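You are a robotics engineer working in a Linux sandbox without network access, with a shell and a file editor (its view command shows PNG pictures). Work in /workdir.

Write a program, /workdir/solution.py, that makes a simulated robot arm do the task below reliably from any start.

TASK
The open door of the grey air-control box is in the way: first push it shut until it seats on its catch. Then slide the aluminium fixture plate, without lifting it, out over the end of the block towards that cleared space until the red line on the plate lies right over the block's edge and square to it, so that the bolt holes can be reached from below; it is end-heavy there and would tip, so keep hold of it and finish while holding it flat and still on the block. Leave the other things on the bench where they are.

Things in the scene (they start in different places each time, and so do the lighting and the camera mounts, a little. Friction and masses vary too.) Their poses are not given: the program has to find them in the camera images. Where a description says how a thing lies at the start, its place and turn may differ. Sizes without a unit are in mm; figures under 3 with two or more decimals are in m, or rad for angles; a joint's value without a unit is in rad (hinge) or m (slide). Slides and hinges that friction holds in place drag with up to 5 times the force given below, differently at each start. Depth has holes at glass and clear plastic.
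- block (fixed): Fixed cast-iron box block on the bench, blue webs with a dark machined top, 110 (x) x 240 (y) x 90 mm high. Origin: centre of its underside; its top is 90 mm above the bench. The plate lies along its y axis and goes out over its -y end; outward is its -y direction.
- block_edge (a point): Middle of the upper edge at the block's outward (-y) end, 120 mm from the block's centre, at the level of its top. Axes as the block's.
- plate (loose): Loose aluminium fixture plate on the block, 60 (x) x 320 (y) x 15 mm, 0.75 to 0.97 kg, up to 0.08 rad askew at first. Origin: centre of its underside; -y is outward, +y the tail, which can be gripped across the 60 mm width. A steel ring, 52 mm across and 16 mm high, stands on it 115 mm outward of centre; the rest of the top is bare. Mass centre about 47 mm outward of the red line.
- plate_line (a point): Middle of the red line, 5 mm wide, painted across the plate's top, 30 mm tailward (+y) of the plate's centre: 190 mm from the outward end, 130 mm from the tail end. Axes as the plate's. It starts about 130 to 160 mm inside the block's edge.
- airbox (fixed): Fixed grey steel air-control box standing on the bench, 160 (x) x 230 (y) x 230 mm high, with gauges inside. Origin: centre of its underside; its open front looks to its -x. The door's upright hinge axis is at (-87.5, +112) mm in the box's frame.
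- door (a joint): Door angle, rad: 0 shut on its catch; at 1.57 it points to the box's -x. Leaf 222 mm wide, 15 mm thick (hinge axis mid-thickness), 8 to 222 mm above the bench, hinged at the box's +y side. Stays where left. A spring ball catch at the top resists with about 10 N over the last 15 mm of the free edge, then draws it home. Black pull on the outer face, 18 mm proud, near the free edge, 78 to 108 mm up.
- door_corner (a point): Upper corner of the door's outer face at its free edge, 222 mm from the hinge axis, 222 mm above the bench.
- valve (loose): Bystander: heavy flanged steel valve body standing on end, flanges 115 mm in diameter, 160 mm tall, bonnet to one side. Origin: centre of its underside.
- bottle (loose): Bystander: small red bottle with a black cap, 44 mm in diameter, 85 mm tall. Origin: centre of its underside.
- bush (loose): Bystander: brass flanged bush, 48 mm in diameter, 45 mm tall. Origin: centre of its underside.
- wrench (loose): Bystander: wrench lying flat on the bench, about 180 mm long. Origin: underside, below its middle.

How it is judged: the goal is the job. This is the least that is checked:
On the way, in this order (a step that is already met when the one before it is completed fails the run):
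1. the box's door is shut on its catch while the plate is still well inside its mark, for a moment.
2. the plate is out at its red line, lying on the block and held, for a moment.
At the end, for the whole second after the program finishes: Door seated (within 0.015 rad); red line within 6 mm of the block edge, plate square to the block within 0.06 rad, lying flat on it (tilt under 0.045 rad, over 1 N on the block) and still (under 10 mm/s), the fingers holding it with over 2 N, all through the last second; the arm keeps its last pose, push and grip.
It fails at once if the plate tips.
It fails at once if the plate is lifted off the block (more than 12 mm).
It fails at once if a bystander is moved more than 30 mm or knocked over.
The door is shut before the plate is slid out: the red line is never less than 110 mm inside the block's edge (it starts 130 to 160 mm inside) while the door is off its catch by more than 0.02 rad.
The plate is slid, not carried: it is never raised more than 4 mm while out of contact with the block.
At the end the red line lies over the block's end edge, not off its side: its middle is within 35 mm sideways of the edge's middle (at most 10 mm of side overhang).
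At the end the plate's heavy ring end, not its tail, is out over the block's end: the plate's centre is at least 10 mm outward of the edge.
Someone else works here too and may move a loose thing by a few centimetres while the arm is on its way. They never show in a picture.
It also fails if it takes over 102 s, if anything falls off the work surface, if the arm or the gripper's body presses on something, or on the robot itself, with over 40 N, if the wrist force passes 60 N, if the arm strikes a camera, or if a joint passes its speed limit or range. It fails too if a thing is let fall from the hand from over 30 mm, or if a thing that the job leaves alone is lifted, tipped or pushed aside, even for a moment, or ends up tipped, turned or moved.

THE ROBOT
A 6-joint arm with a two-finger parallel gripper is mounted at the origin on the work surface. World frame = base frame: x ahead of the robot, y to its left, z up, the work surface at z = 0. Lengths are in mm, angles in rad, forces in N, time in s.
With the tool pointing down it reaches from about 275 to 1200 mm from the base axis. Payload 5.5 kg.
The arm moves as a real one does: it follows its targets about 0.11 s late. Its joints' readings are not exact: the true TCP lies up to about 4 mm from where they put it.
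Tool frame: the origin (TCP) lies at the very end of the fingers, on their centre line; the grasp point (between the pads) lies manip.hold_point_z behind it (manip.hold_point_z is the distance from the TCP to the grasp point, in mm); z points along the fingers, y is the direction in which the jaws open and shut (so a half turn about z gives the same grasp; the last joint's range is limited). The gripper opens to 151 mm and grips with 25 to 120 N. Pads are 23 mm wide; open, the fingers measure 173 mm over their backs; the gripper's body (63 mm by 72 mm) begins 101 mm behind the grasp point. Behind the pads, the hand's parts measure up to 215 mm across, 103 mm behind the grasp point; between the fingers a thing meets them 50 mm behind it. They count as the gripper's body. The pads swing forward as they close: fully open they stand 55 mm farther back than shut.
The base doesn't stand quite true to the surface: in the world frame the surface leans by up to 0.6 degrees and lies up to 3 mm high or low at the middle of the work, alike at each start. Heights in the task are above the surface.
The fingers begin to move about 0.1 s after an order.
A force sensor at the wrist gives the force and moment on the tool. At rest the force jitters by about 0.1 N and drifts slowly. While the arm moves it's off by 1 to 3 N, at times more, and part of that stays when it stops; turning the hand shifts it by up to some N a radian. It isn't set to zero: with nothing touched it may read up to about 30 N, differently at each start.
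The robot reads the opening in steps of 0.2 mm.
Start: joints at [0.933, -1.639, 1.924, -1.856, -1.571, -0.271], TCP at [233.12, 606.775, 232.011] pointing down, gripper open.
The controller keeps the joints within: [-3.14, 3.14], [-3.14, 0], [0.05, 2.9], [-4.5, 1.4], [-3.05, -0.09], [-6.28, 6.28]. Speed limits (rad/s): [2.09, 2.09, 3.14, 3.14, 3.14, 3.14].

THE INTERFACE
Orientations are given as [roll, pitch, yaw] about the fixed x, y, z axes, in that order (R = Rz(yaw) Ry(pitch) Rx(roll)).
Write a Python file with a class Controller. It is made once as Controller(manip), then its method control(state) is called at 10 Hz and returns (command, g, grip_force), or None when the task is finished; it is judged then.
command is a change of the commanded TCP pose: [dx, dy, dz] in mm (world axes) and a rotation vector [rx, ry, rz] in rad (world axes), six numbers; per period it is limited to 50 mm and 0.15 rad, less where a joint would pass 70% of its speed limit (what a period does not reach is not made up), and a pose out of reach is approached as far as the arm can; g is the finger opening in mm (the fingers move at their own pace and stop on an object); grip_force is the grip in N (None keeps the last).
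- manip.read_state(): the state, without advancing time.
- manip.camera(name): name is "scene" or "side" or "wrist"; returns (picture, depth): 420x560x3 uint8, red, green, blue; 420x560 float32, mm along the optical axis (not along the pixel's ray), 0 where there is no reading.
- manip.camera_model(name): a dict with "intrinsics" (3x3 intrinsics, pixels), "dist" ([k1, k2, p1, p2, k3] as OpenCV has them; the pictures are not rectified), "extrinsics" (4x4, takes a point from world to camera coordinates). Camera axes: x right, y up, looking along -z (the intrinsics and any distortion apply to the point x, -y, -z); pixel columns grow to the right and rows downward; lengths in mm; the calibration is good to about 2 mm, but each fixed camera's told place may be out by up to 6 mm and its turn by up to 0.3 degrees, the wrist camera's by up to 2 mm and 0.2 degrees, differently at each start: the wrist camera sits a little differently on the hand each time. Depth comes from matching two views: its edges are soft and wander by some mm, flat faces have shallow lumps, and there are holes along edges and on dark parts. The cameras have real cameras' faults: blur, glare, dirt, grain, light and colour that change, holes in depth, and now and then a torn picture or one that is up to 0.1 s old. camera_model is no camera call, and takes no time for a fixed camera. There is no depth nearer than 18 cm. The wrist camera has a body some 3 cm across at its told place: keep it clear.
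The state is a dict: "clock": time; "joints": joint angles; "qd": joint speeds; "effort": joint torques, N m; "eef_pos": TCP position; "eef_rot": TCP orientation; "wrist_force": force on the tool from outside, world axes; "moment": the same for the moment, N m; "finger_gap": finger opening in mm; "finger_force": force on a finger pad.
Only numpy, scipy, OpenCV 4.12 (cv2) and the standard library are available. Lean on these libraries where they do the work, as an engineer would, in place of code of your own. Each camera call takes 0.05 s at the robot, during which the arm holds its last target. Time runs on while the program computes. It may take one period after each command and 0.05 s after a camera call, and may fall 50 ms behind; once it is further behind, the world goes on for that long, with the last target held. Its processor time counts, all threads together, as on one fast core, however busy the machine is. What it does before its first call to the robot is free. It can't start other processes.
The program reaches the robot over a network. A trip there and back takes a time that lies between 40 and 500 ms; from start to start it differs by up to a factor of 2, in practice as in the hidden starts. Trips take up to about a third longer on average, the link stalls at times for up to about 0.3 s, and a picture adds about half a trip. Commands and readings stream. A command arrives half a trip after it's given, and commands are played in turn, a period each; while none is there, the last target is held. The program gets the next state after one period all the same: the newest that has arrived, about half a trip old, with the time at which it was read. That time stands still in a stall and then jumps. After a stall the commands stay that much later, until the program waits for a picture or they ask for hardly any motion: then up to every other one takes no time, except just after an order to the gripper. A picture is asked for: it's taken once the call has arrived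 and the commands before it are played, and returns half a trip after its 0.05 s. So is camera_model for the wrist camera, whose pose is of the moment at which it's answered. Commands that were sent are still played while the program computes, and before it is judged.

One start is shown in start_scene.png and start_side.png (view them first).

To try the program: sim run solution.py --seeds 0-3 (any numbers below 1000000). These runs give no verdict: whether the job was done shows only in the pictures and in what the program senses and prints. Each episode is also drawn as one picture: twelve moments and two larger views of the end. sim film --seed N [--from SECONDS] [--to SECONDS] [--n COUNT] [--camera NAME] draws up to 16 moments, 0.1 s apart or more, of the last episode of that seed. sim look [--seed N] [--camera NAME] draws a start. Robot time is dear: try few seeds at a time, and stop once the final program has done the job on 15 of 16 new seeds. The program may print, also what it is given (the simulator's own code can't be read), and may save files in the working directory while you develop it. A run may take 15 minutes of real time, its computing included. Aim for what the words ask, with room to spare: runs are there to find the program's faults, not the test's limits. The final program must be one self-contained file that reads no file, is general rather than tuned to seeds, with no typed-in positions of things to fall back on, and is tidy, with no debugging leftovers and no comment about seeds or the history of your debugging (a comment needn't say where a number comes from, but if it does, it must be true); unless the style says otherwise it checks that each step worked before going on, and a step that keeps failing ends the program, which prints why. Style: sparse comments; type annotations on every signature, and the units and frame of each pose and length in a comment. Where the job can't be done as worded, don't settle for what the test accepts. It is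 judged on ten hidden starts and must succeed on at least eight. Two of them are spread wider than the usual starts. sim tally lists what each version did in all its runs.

View /workdir/start_scene.png

View /workdir/start_side.png

```bash
cd /workdir; ls -la; sim --help; sim run --help; sim look --help; nproc; python3 -c "import matplotlib; print(1)"
```

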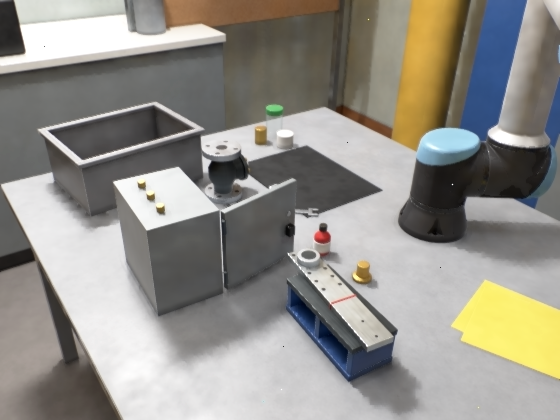

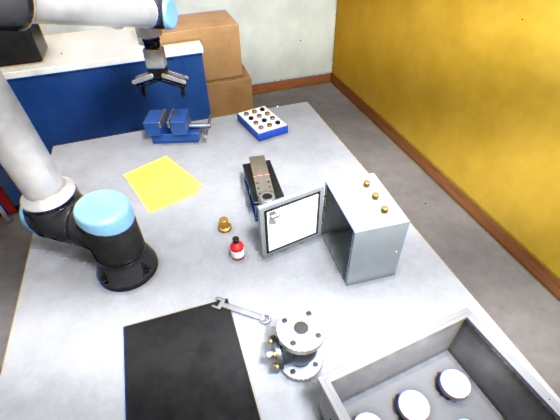

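```text
total 532
drwxr-xr-x  3 agent agent   4096 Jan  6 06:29 .
drwxr-xr-x 23 root  root    4096 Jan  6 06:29 ..
drwxr-xr-x  2 agent agent   4096 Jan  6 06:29 pics
-rw-r--r--  1 agent agent 241930 Jan  1  1970 start_scene.png
-rw-r--r--  1 agent agent 284763 Jan  1  1970 start_side.png
usage: sim [-h] {run,look,film,tally} ...

positional arguments:
  {run,look,film,tally}

options:
  -h, --help            show this help message and exit
usage: sim run [-h] [--seeds SEEDS] [--film] program

positional arguments:
  program

options:
  -h, --help     show this help message and exit
  --seeds SEEDS
  --film
usage: sim look [-h] [--seed SEED] [--camera CAMERA]

options:
  -h, --help       show this help message and exit
  --seed SEED
  --camera CAMERA
4
Traceback (most recent call last):
  File "<string>", line 1, in <module>
    import matplotlib; print(1)
    ^^^^^^^^^^^^^^^^^
ModuleNotFoundError: No module named 'matplotlib'
```

```bash
cd /workdir; mkdir -p data; cat > grab.py <<'E'
import numpy as np, pickle, time, os
class Controller:
    def __init__(s, manip):
        s.m=manip
    def control(s, st):
        d={'state':st}
        print(st, s.m.hold_point_z, [a for a in dir(s.m) if a[0]!='_'])
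        for n in ['scene','side','wrist']:
            d[n]=[s.m.camera(n) for i in range(2)]; d[n+'_m']=s.m.camera_model(n)
            print(n,d[n+'_m'], s.m.read_state()['clock'])
        k=len(os.listdir('/workdir/data'))
        pickle.dump(d,open(f'/workdir/data/g_{time.time():.3f}.pkl','wb'))
        return None
E
sim run grab.py --seeds 0; ls data pics; python3 -c "import cv2,scipy,numpy,sys;print(sys.version,scipy.__version__,numpy.__version__)"
```

```text
seed 0: ran (3.23 s)
  peaks (forces smoothed over 0.04 s; joint_speed as a share of its limit): {'wrist_N': 0.04, 'joint_speed': 0.0}
  printed:
    {'clock': 0.0, 'joints': array([ 0.93297672, -1.63871279,  1.92424445, -1.8562911 , -1.57079905,
           -0.27106075]), 'qd': array([ 0.00094231, -0.00043015, -0.0017887 , -0.00106461, -0.00118201,
           -0.00023195]), 'effort': array([-1.30143811e-01, -4.04086669e+01, -4.71866949e+01, -4.56252809e+00,
           -1.20512196e-02,  1.26125424e-02]), 'eef_pos': array([233.1169222 , 606.74625126, 231.98812471]), 'eef_rot': array([-3.14158540e+00,  3.62755708e-05,  1.20403746e+00]), 'wrist_force': array([ 2.32165672,  4.32677779, -7.23871232]), 'moment': array([ 0.10474245, -0.13582932, -0.04695035]), 'finger_force': 0.0, 'finger_gap': 150.809} 18.0 ['Unreachable', 'camera', 'camera_model', 'hold_point_z', 'read_state']
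    scene {'intrinsics': array([[533.75  ,   0.    , 279.5875],
           [  0.    , 533.75  , 219.65  ],
           [  0.    ,   0.    ,   1.    ]]), 'dist': array([0.0198, 0.    , 0.    , 0.    , 0.    ]), 'extrinsics': array([[-8.24668782e-01,  5.65466726e-01,  1.29915867e-02,
             4.34986454e+02],
           [-3.03750745e-01, -4.62127926e-01,  8.33170610e-01,
             9.30165290e-01],
           [ 4.77134032e-01,  6.83143588e-01,  5.52863413e-01,
            -1.52596856e+03],
           [ 0.00000000e+00,  0.00000000e+00,  0.00000000e+00,
             1.00000000e+00]])} 0.5083
    side {'intrinsics': array([[378.28875,   0.     , 278.3625 ],
           [  0.     , 377.825  , 211.3725 ],
           [  0.     ,   0.     ,   1.     ]]), 'dist': array([-5.351e-02,  6.217e-02,  3.000e-05,  8.800e-04, -2.040e-02]), 'extrinsics': array([[ 9.52192557e-01, -3.05492545e-01,  1.90746733e-03,
            -5.01751476e+02],
           [ 2.02533574e-01,  6.35928605e-01,  7.44697899e-01,
            -1.55727907e+02],
           [-2.28712670e-01, -7.08709470e-01,  6.67398982e-01,
            -1.18048735e+03],
           [ 0.00000000e+00,  0.00000000e+00,  0.00000000e+00,
             1.00000000e+00]])} 1.1
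    wrist {'intrinsics': array([[380.40625,   0.     , 282.0725 ],
           [  0.     , 380.40625, 219.83375],
           [  0.     ,   0.     ,   1.     ]]), 'dist': array([0.1531, 0.    , 0.    , 0.    , 0.    ]), 'extrinsics': array([[ 9.33773936e-01, -3.57863291e-01,  3.19130169e-04,
            -2.46856013e+01],
           [ 3.33750350e-01,  8.70533459e-01, -3.61638218e-01,
            -5.34014548e+02],
           [ 1.29139229e-01,  3.37794852e-01,  9.32318453e-01,
            -6.94794166e+02],
           [ 0.00000000e+00,  0.00000000e+00,  0.00000000e+00,
             1.00000000e+00]])} 1.85
1 run
data:
g_1799216969.952.pkl

pics:
3.13.15 (main, Aug  5 2026, 12:25:43) [GCC 15.3.0] 1.16.1 2.3.5
```

```bash
cd /workdir; sed -i '/print(/d' grab.py; sim run grab.py --seeds 1-11 | tail -3; ls data pics; cat > mont.py <<'E'
import pickle,glob,cv2,numpy as np
F=sorted(glob.glob('data/g_*.pkl'))
D=[pickle.load(open(f,'rb')) for f in F]
for n in ['scene','side','wrist']:
    im=[d[n][0][0][:,:,::-1] for d in D]
    cv2.imwrite(f'm_{n}.png',np.vstack([np.hstack(im[i:i+3]) for i in range(0,12,3)]))
for d in D: print(d['state']['eef_pos'].round(),[np.linalg.inv(d[n+'_m']['extrinsics'])[:3,3].round() for n in ['scene','side','wrist']])
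E
python3 mont.py
```

View /workdir/m_scene.png

View /workdir/m_side.png

```text
seed 11: ran (3.23 s)
  peaks (forces smoothed over 0.04 s; joint_speed as a share of its limit): {'wrist_N': 0.04, 'joint_speed': 0.0}
11 run
data:
g_1799216969.952.pkl
g_1799216984.781.pkl
g_1799216984.966.pkl
g_1799216984.972.pkl
g_1799216985.368.pkl
g_1799216990.316.pkl
g_1799216990.367.pkl
g_1799216990.442.pkl
g_1799216990.914.pkl
g_1799216995.075.pkl
g_1799216995.228.pkl
g_1799216995.423.pkl

pics:
[233. 607. 232.] [array([1087.,  797.,  837.]), array([ 239., -891.,  905.]), array([291., 691., 455.])]
[233. 607. 232.] [array([1106.,  788.,  824.]), array([ 219., -867.,  906.]), array([291., 691., 455.])]
[233. 607. 232.] [array([1106.,  803.,  823.]), array([ 235., -873.,  941.]), array([291., 691., 455.])]
[233. 607. 232.] [array([1103.,  813.,  824.]), array([ 255., -904.,  934.]), array([291., 691., 455.])]
[233. 607. 232.] [array([1090.,  776.,  799.]), array([ 239., -877.,  919.]), array([291., 691., 455.])]
[233. 607. 232.] [array([1081.,  780.,  798.]), array([ 221., -895.,  925.]), array([291., 691., 455.])]
[233. 607. 232.] [array([1089.,  791.,  830.]), array([ 240., -890.,  918.]), array([291., 691., 455.])]
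[233. 607. 232.] [array([1093.,  785.,  823.]), array([ 222., -880.,  925.]), array([291., 691., 455.])]
[233. 607. 232.] [array([1120.,  796.,  798.]), array([ 254., -889.,  943.]), array([291., 691., 455.])]
[233. 607. 232.] [array([1095.,  804.,  810.]), array([ 252., -874.,  927.]), array([291., 691., 455.])]
[233. 607. 232.] [array([1090.,  802.,  821.]), array([ 257., -872.,  944.]), array([291., 691., 455.])]
[233. 607. 232.] [array([1082.,  813.,  822.]), array([ 246., -893.,  947.]), array([291., 691., 455.])]
```

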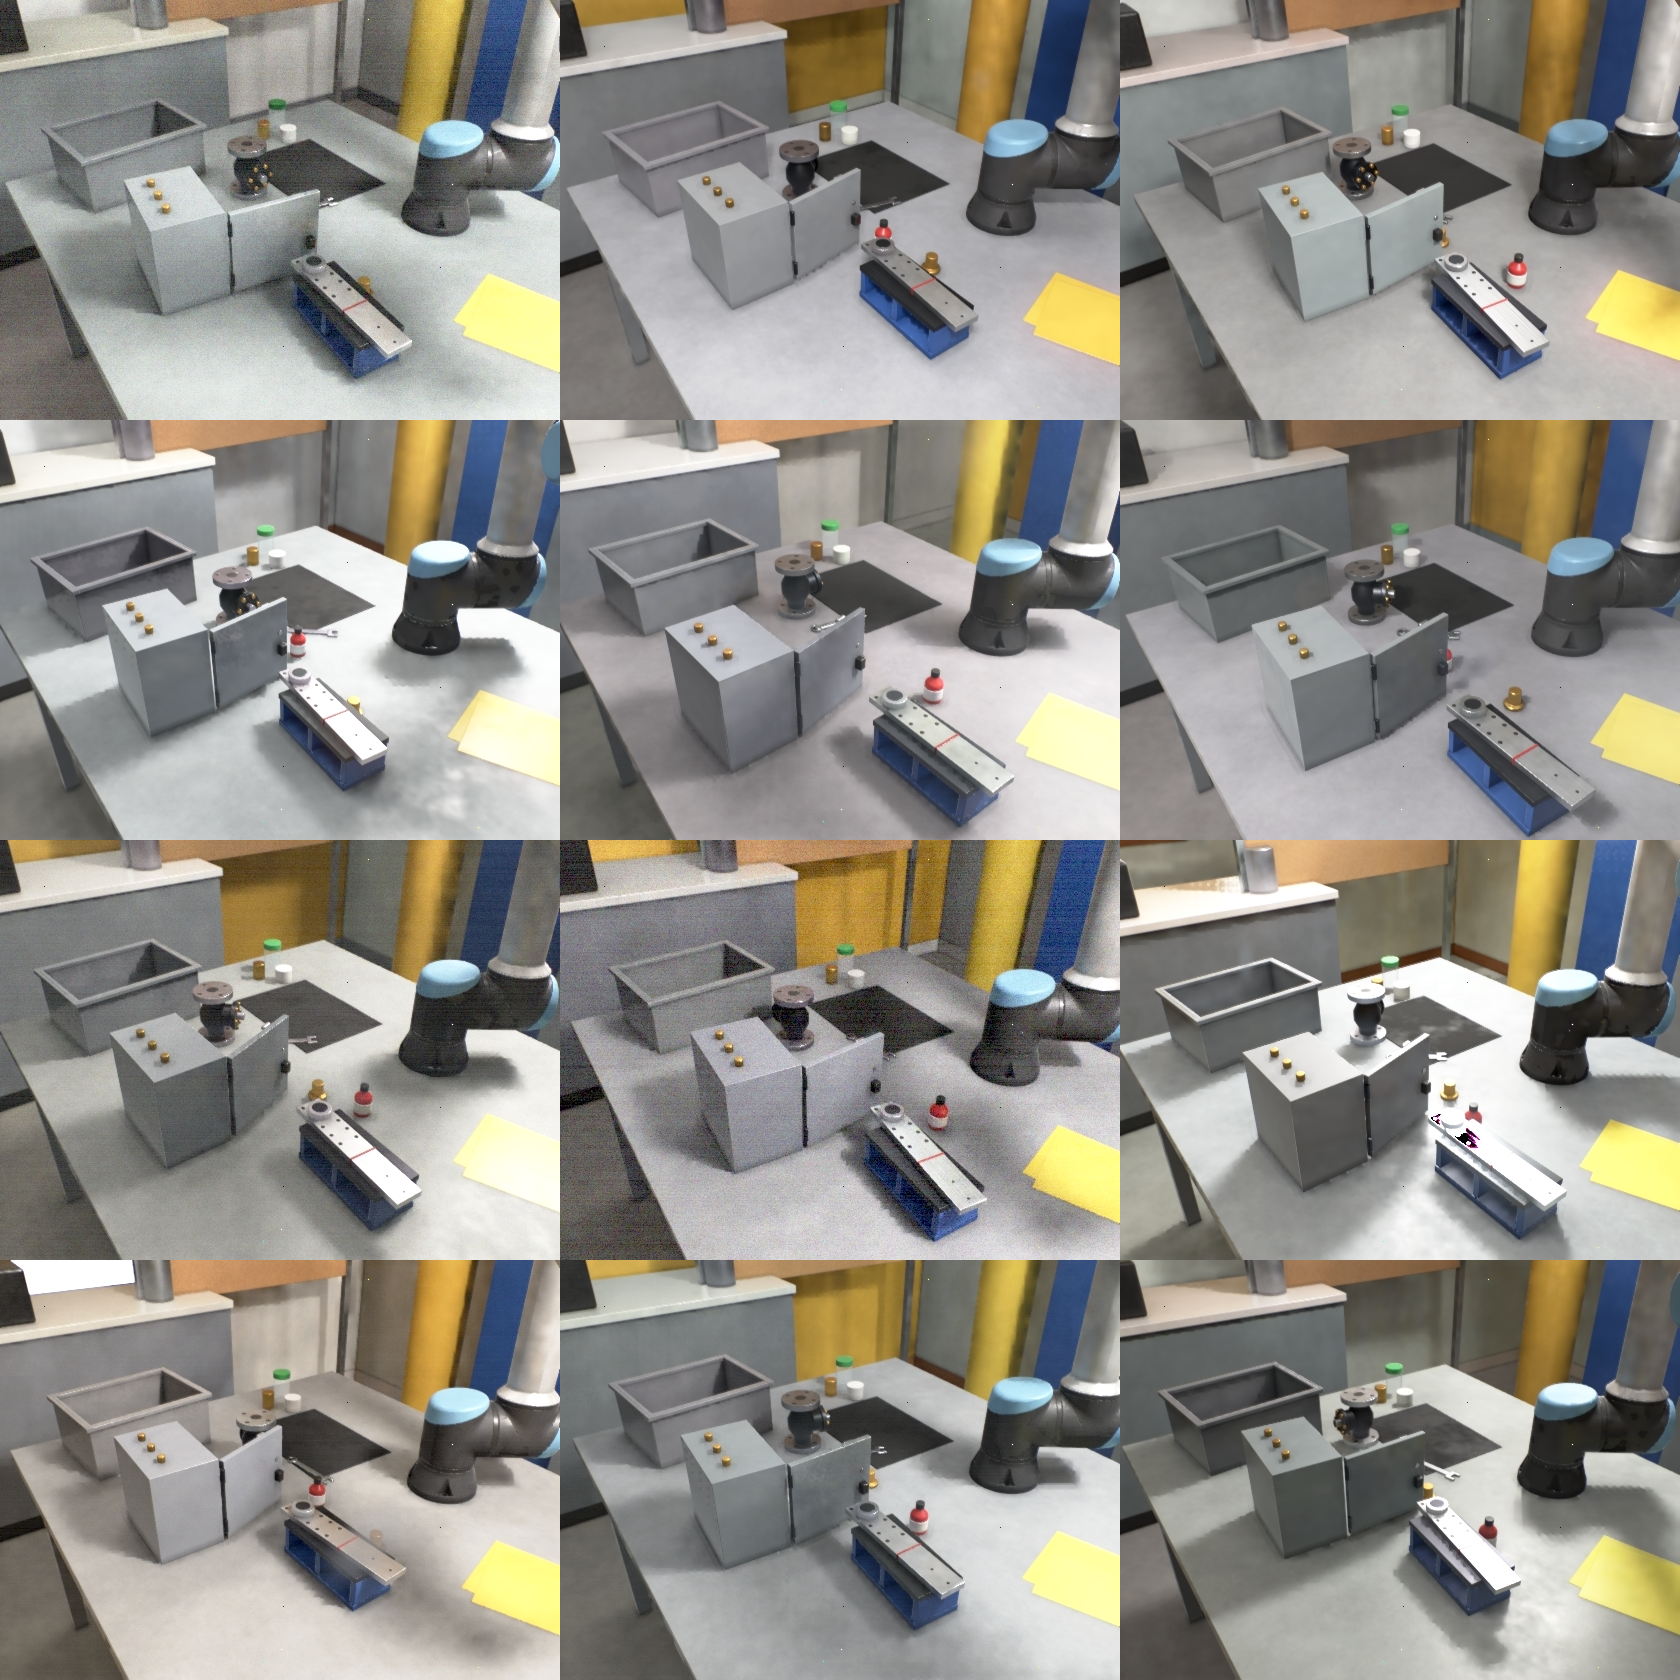

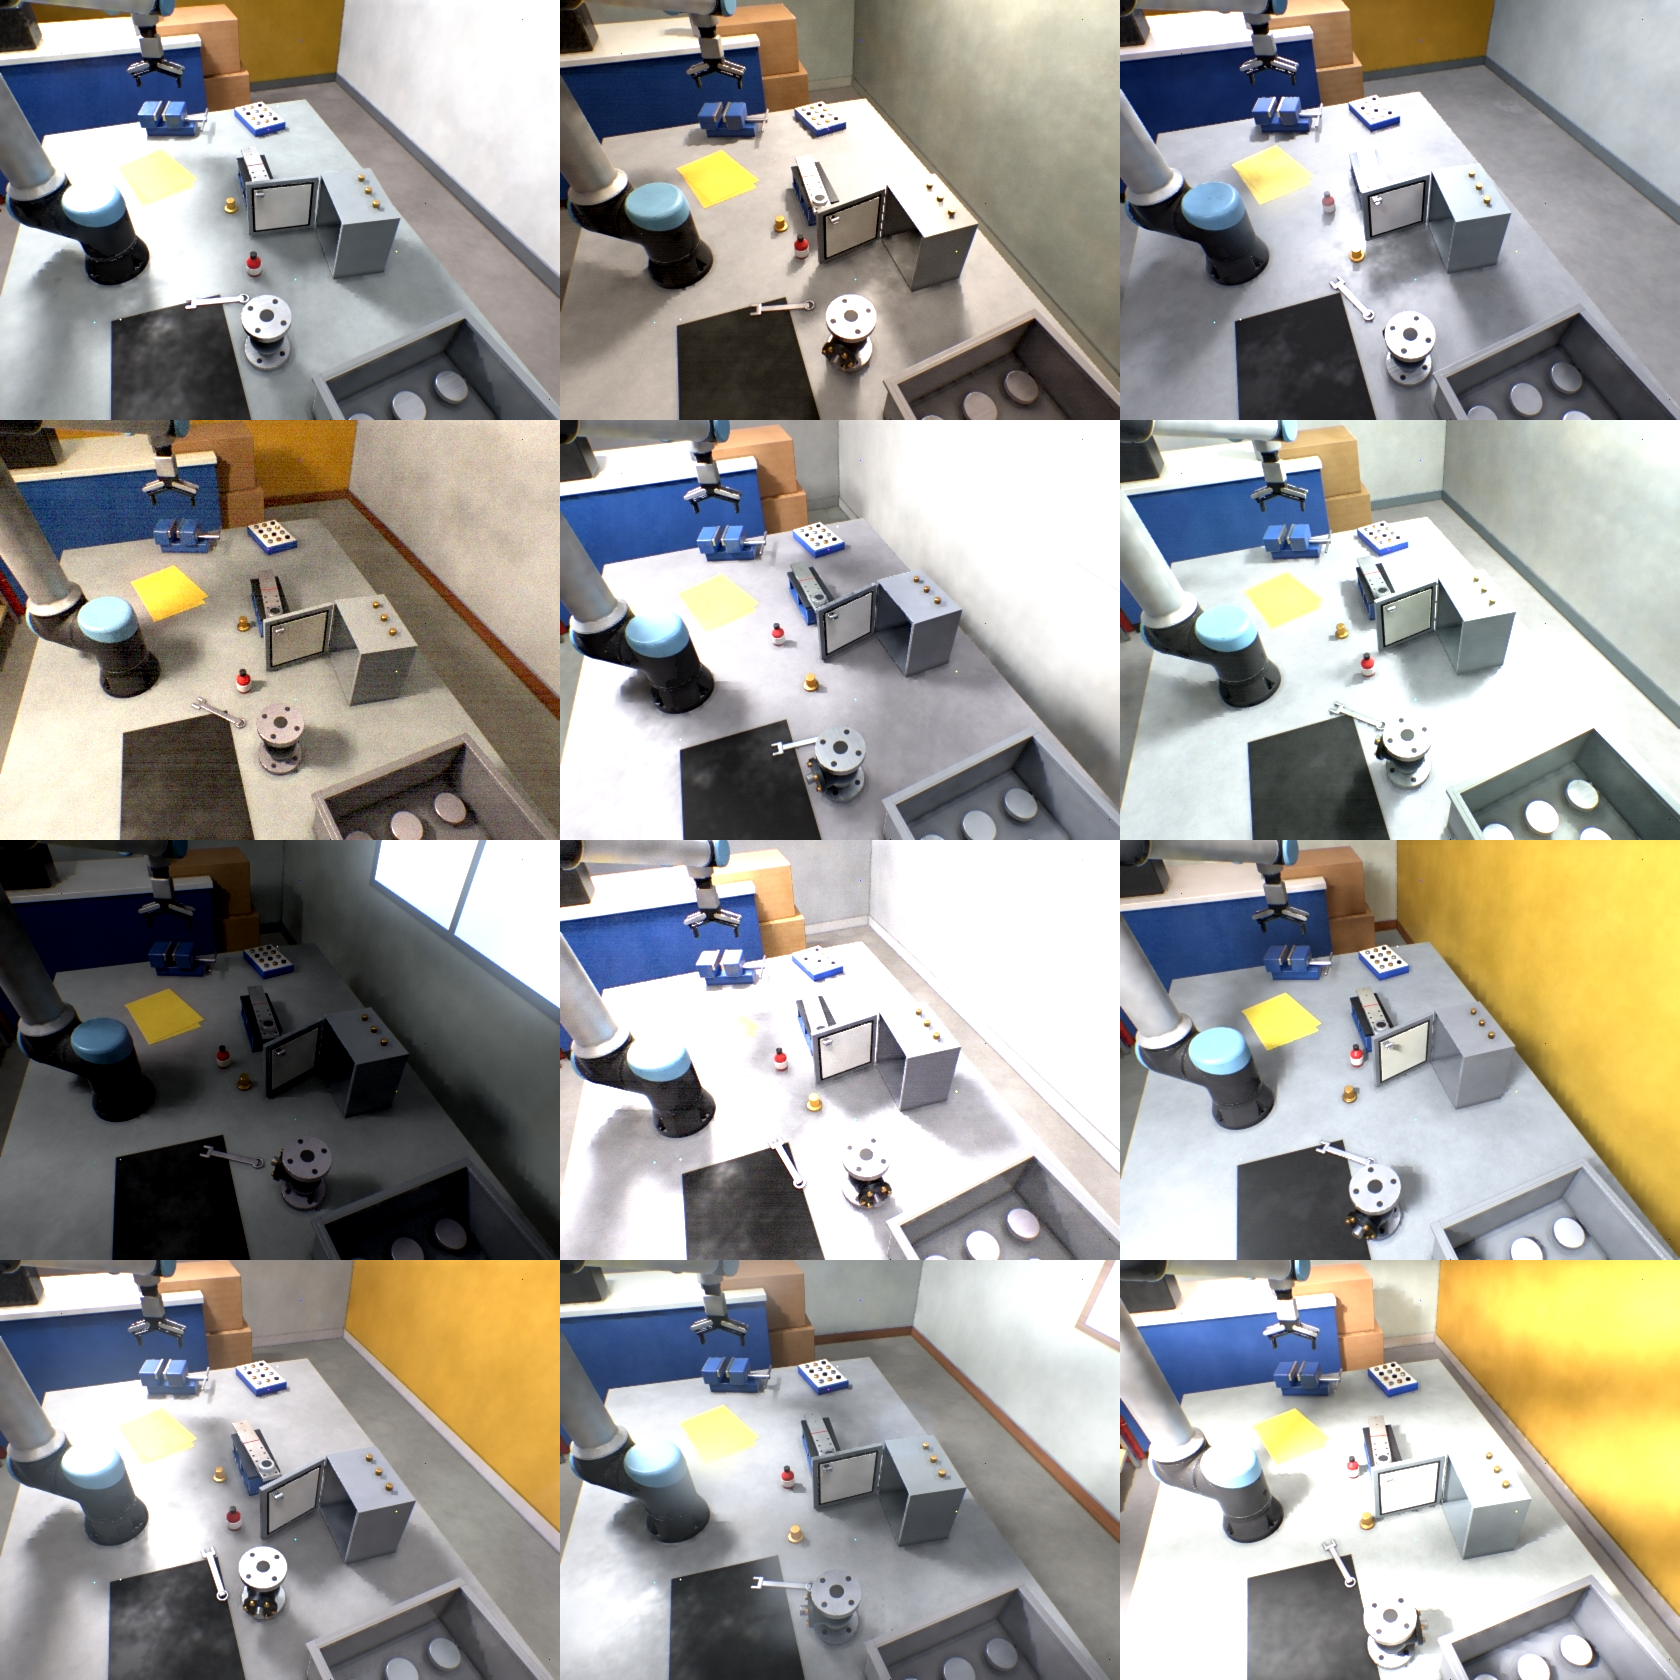

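```bash
cd /workdir; cat > u.py <<'E'
import pickle,glob,cv2,numpy as np
def cloud(depth,m):
    h,w=depth.shape
    uv=np.stack(np.meshgrid(np.arange(w),np.arange(h)),-1).reshape(-1,1,2).astype(np.float32)
    n=cv2.undistortPoints(uv,m['intrinsics'],m['dist']).reshape(h,w,2)
    p=np.stack([n[...,0]*depth,-n[...,1]*depth,-depth],-1)
    T=np.linalg.inv(m['extrinsics'])
    return p@T[:3,:3].T+T[:3,3]
def hmap(P,x0=200,x1=1000,y0=-400,y1=500,res=2,zmax=260):
    H=np.full((int((y1-y0)/res),int((x1-x0)/res)),-50.)
    i=((y1-P[:,1])/res).astype(int);j=((P[:,0]-x0)/res).astype(int)
    k=(i>=0)&(i<H.shape[0])&(j>=0)&(j<H.shape[1])
    np.maximum.at(H,(i[k],j[k]),P[k,2])
    im=cv2.applyColorMap(np.clip((H+10)/zmax*255,0,255).astype(np.uint8),cv2.COLORMAP_TURBO); im[H==-50]=0
    return im
def load(p='data/g_*.pkl'): return [pickle.load(open(f,'rb')) for f in sorted(glob.glob(p))]
E
cat > a.py <<'E'
from u import *
D=load()
ims=[]
for i in [0,4,8,11]:
  d=D[i]
  for n in ['scene','side']:
    dep=d[n][0][1]; ims.append(hmap(cloud(dep,d[n+'_m'])[dep>0]))
cv2.imwrite('a.png',np.vstack([np.hstack(ims[0::2]),np.hstack(ims[1::2])]))
ims=[]
for n in ['scene','side','wrist']:
  d=D[8];dep=d[n][0][1];z=cloud(dep,d[n+'_m'])[...,2]
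  im=cv2.applyColorMap(np.clip((z+10)/260*255,0,255).astype(np.uint8),cv2.COLORMAP_TURBO);im[dep==0]=0
  ims.append(np.vstack([im,d[n][0][0][...,::-1]]))
cv2.imwrite('b.png',np.hstack(ims))
from scipy.spatial.transform import Rotation as R
d=D[0];T=np.eye(4);T[:3,:3]=R.from_euler('xyz',d['state']['eef_rot']).as_matrix();T[:3,3]=d['state']['eef_pos']
print((np.linalg.inv(T)@np.linalg.inv(d['wrist_m']['extrinsics'])).round(3))
E
python3 a.py
```

View /workdir/a.png

View /workdir/b.png

```text
[[ 1.00000e-03  9.32000e-01  3.62000e-01  9.91590e+01]
 [ 1.00000e+00 -1.00000e-03 -1.00000e-03  2.39150e+01]
 [-0.00000e+00  3.62000e-01 -9.32000e-01 -2.22673e+02]
 [ 0.00000e+00  0.00000e+00  0.00000e+00  1.00000e+00]]
```

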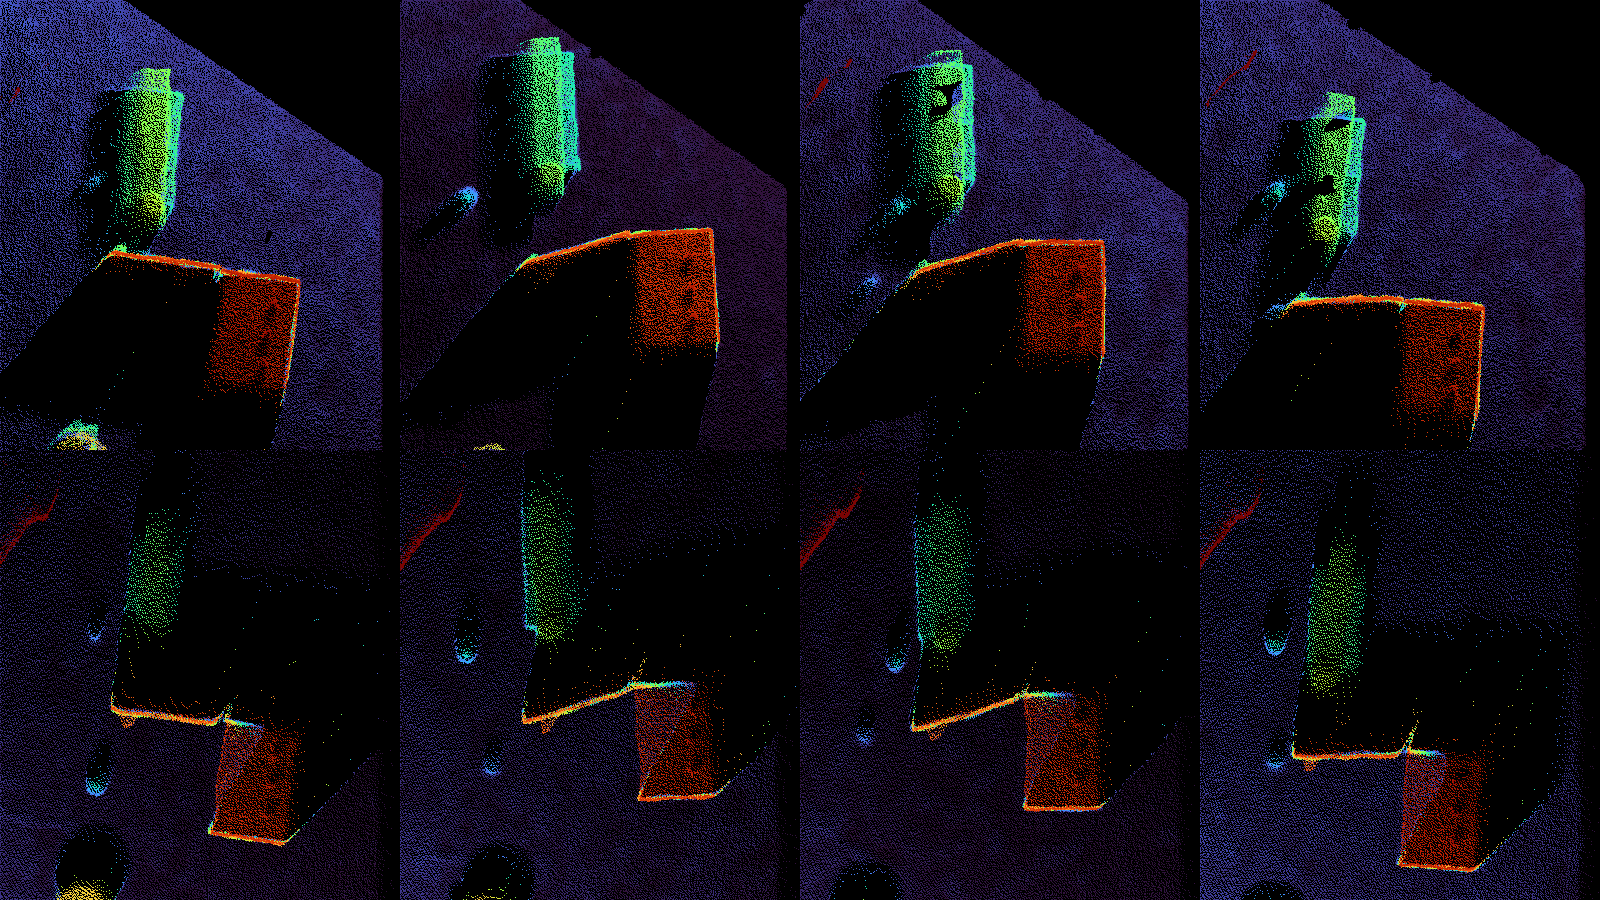

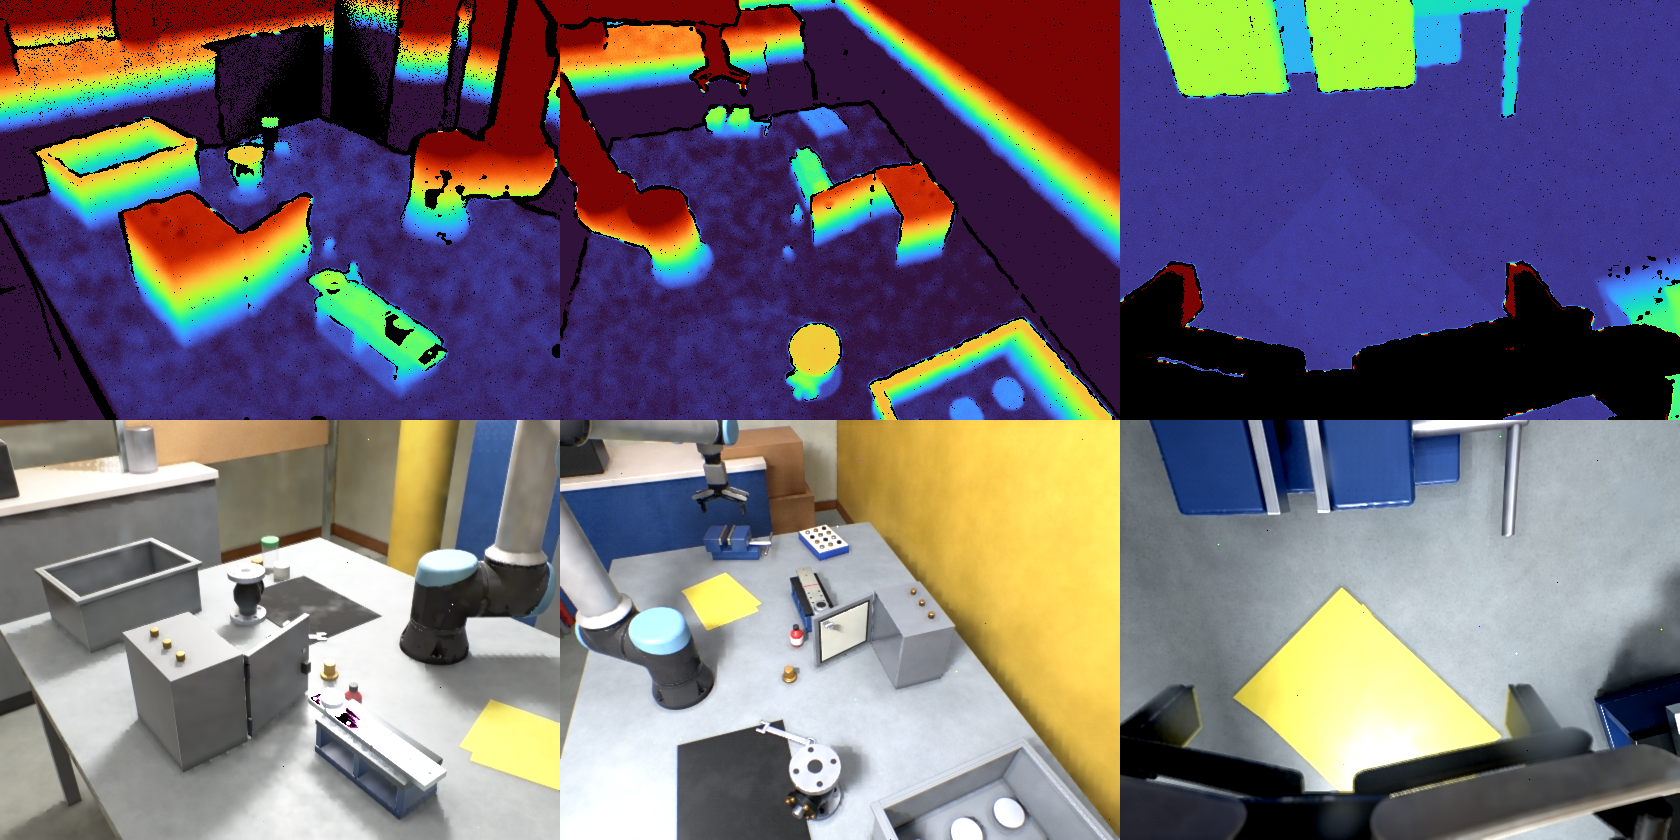

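```bash
cd /workdir; cat > base.py <<'E'
from __future__ import annotations
from dataclasses import dataclass
from typing import Any, Generator
import cv2
import numpy as np
from scipy.spatial.transform import Rotation
cv2.setNumThreads(1)
Array=np.ndarray
def unit(a): return np.array([np.cos(a),np.sin(a)])
def wrap(a): return (a+np.pi)%(2*np.pi)-np.pi
def cloud(depth,m):
    h,w=depth.shape
    uv=np.stack(np.meshgrid(np.arange(w),np.arange(h)),-1).reshape(-1,1,2).astype(np.float32)
    n=cv2.undistortPoints(uv,m['intrinsics'],m['dist']).reshape(h,w,2)
    p=np.stack([n[...,0]*depth,-n[...,1]*depth,-depth],-1)
    T=np.linalg.inv(m['extrinsics'])
    return p@T[:3,:3].T+T[:3,3]
def fit_plane(p,bands):
    c=np.array([0,0,np.median(p[:,2])]);A=np.c_[p[:,:2],np.ones(len(p))]
    for b in bands:
        k=np.abs(A@c-p[:,2])<b
        c=np.linalg.lstsq(A[k],p[k,2],rcond=None)[0]
    return c
def level(p):
    r=np.hypot(p[:,0],p[:,1]);p=p[(r>250)&(r<1200)]
    c=fit_plane(p[np.abs(p[:,2])<25][::7],(15,8,5))
    return np.c_[p[:,:2],p[:,2]-p[:,:2]@c[:2]-c[2]]
def flat_tops(p,lo,hi,width):
    cell=5;n=480
    p=p[(p[:,2]>lo)&(p[:,2]<hi)]
    ij=(p[:,:2]/cell+n/2).astype(int)
    m=np.zeros((n,n),np.uint8);m[ij[:,1],ij[:,0]]=1
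    m=cv2.morphologyEx(m,cv2.MORPH_CLOSE,np.ones((3,3),np.uint8))
    m=cv2.morphologyEx(m,cv2.MORPH_OPEN,cv2.getStructuringElement(cv2.MORPH_ELLIPSE,(width,width)))
    out=[]
    for c in cv2.findContours(m,cv2.RETR_EXTERNAL,cv2.CHAIN_APPROX_SIMPLE)[0]:
        ctr,(a,b),ang=cv2.minAreaRect(c);ang=np.radians(ang)
        if a>b:a,b,ang=b,a,ang+np.pi/2
        out.append(((np.array(ctr)+.5-n/2)*cell,ang,a*cell,b*cell))
    return out
E
cat > a.py <<'E'
from base import *
from u import load
np.set_printoptions(precision=2,suppress=True)
for d in load():
    P=np.vstack([level(cloud(d[n][0][1],d[n+'_m'])[d[n][0][1]>0]) for n in ['scene','side']])
    print('box',[np.r_[c,a,w,l] for c,a,w,l in flat_tops(P,215,245,13)])
    print('   blk',[np.r_[c,a,w,l] for c,a,w,l in flat_tops(P,78,128,9)])
E
python3 a.py
```

```text
box [array([ 709.69, -165.64,    3.02,  168.16,  255.1 ])]
   blk [array([167.  , 768.5 ,   2.82,  77.48, 105.94]), array([266.  , 735.5 ,   2.82,  83.8 ,  99.61]), array([498.95, 199.88,   3.06, 122.08, 347.13]), array([ 352.5 , -370.  ,    1.89,   39.53,   61.66]), array([ 654.95, -562.15,    1.71,   48.08,   96.87])]
box [array([ 715.  , -202.5 ,    3.14,  165.  ,  250.  ])]
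   blk [array([172.5 , 772.5 ,   2.68,  71.55, 125.22]), array([270.5 , 736.5 ,   2.82,  85.38,  94.87]), array([476.44, 152.54,   0.03, 119.34, 330.  ]), array([ 362.5 , -477.5 ,    1.25,   37.95,   41.11]), array([ 630.  , -565.  ,    1.57,   45.  ,   65.  ]), array([ 527.5 , -577.5 ,    1.25,   37.95,   41.11]), array([  37.25, -753.25,    2.82,   50.6 ,   58.5 ])]
box [array([ 700.85, -156.55,    3.  ,  176.07,  254.56])]
   blk [array([170.5 , 769.  ,   2.82,  74.31, 115.42]), array([272.75, 740.75,   2.82,  83.8 , 117.  ]), array([490.61, 218.24,   3.03, 126.06, 331.32]), array([ 390.25, -429.25,    1.25,   52.18,   75.89]), array([  40.  , -745.  ,    1.25,   41.11,   47.43])]
box [array([ 725.99, -197.19,    3.06,  169.5 ,  255.78])]
   blk [array([214.29, 753.51,   1.24, 115.4 , 192.81]), array([507.21, 175.69,   3.08, 122.06, 315.63]), array([ 397.5 , -342.5 ,    3.14,   60.  ,   70.  ]), array([ 607.72, -572.23,    1.67,   44.28,   91.05]), array([  40.  , -752.5 ,    1.57,   40.  ,   45.  ])]
box [array([751.26, -83.28,   0.07, 168.05, 254.91])]
   blk [array([170.1 , 762.98,   2.94,  79.43, 111.79]), array([276.  , 728.  ,   2.82,  82.22, 113.84]), array([495.55, 264.86,   0.07, 121.83, 325.6 ])]
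box [array([718.82, -81.19,   3.09, 167.29, 257.93])]
   blk [array([160.5 , 776.5 ,   2.82,  75.89, 104.36]), array([266.  , 748.  ,   2.82,  79.06, 113.84]), array([496.49, 287.11,   3.08, 121.14, 329.7 ]), array([ 338.45, -396.12,    1.95,   51.99,   69.64]), array([  24.  , -762.  ,    2.68,   46.96,   64.85])]
box [array([ 733.23, -142.46,    0.06,  170.59,  251.92])]
   blk [array([169.08, 771.62,   2.88,  82.44, 109.63]), array([275.  , 735.  ,   2.68,  87.21, 105.1 ]), array([506.98, 220.47,   3.11, 117.96, 335.68]), array([ 417.  , -411.  ,    1.89,   60.08,   79.06])]
box [array([ 725.9 , -129.28,    3.1 ,  170.71,  259.97])]
   blk [array([170.82, 771.35,   2.71,  81.02, 111.75]), array([271.5 , 744.5 ,   2.82,  85.38, 113.84]), array([509.31, 220.04,   3.09, 118.71, 346.41]), array([  47.5 , -757.5 ,    1.25,   37.95,   41.11])]
box [array([ 725., -105.,   -0.,  165.,  255.])]
   blk [array([170.5 , 769.  ,   2.82,  71.15, 109.1 ]), array([265.75, 734.75,   2.82,  96.45, 110.68]), array([492.5, 235. ,   0. , 120. , 335. ]), array([447.5 , -42.5 ,   1.25,  37.95,  41.11]), array([  35.  , -747.5 ,    1.57,   50.  ,   55.  ])]
box [array([ 710.  , -237.5 ,    3.14,  165.  ,  260.  ])]
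   blk [array([163.  , 776.  ,   2.68,  87.21, 114.04]), array([261.  , 743.  ,   2.82,  85.38, 107.52]), array([469.8 , 114.86,   0.03, 120.36, 335.82]), array([ 514.75, -575.75,    1.25,   42.69,   47.43])]
box [array([ 725.73, -177.54,    3.08,  165.01,  252.8 ])]
   blk [array([162.5, 767.5,   0. ,  80. , 100. ]), array([274.89, 743.45,   2.79,  84.15, 121.32]), array([512.09, 165.03,   3.06, 120.  , 342.98]), array([ 587.5 , -562.5 ,    1.25,   37.95,   41.11])]
box [array([ 681.72, -223.83,    3.07,  171.32,  256.63])]
   blk [array([167.  , 766.5 ,   2.68,  76.03, 105.1 ]), array([267.98, 735.1 ,   2.88,  79.37, 111.39]), array([466.47, 165.06,   3.08, 118.03, 316.81]), array([ 380.  , -520.  ,    3.14,   55.  ,   75.  ]), array([ 605.  , -572.5 ,    1.57,   40.  ,   45.  ])]
```

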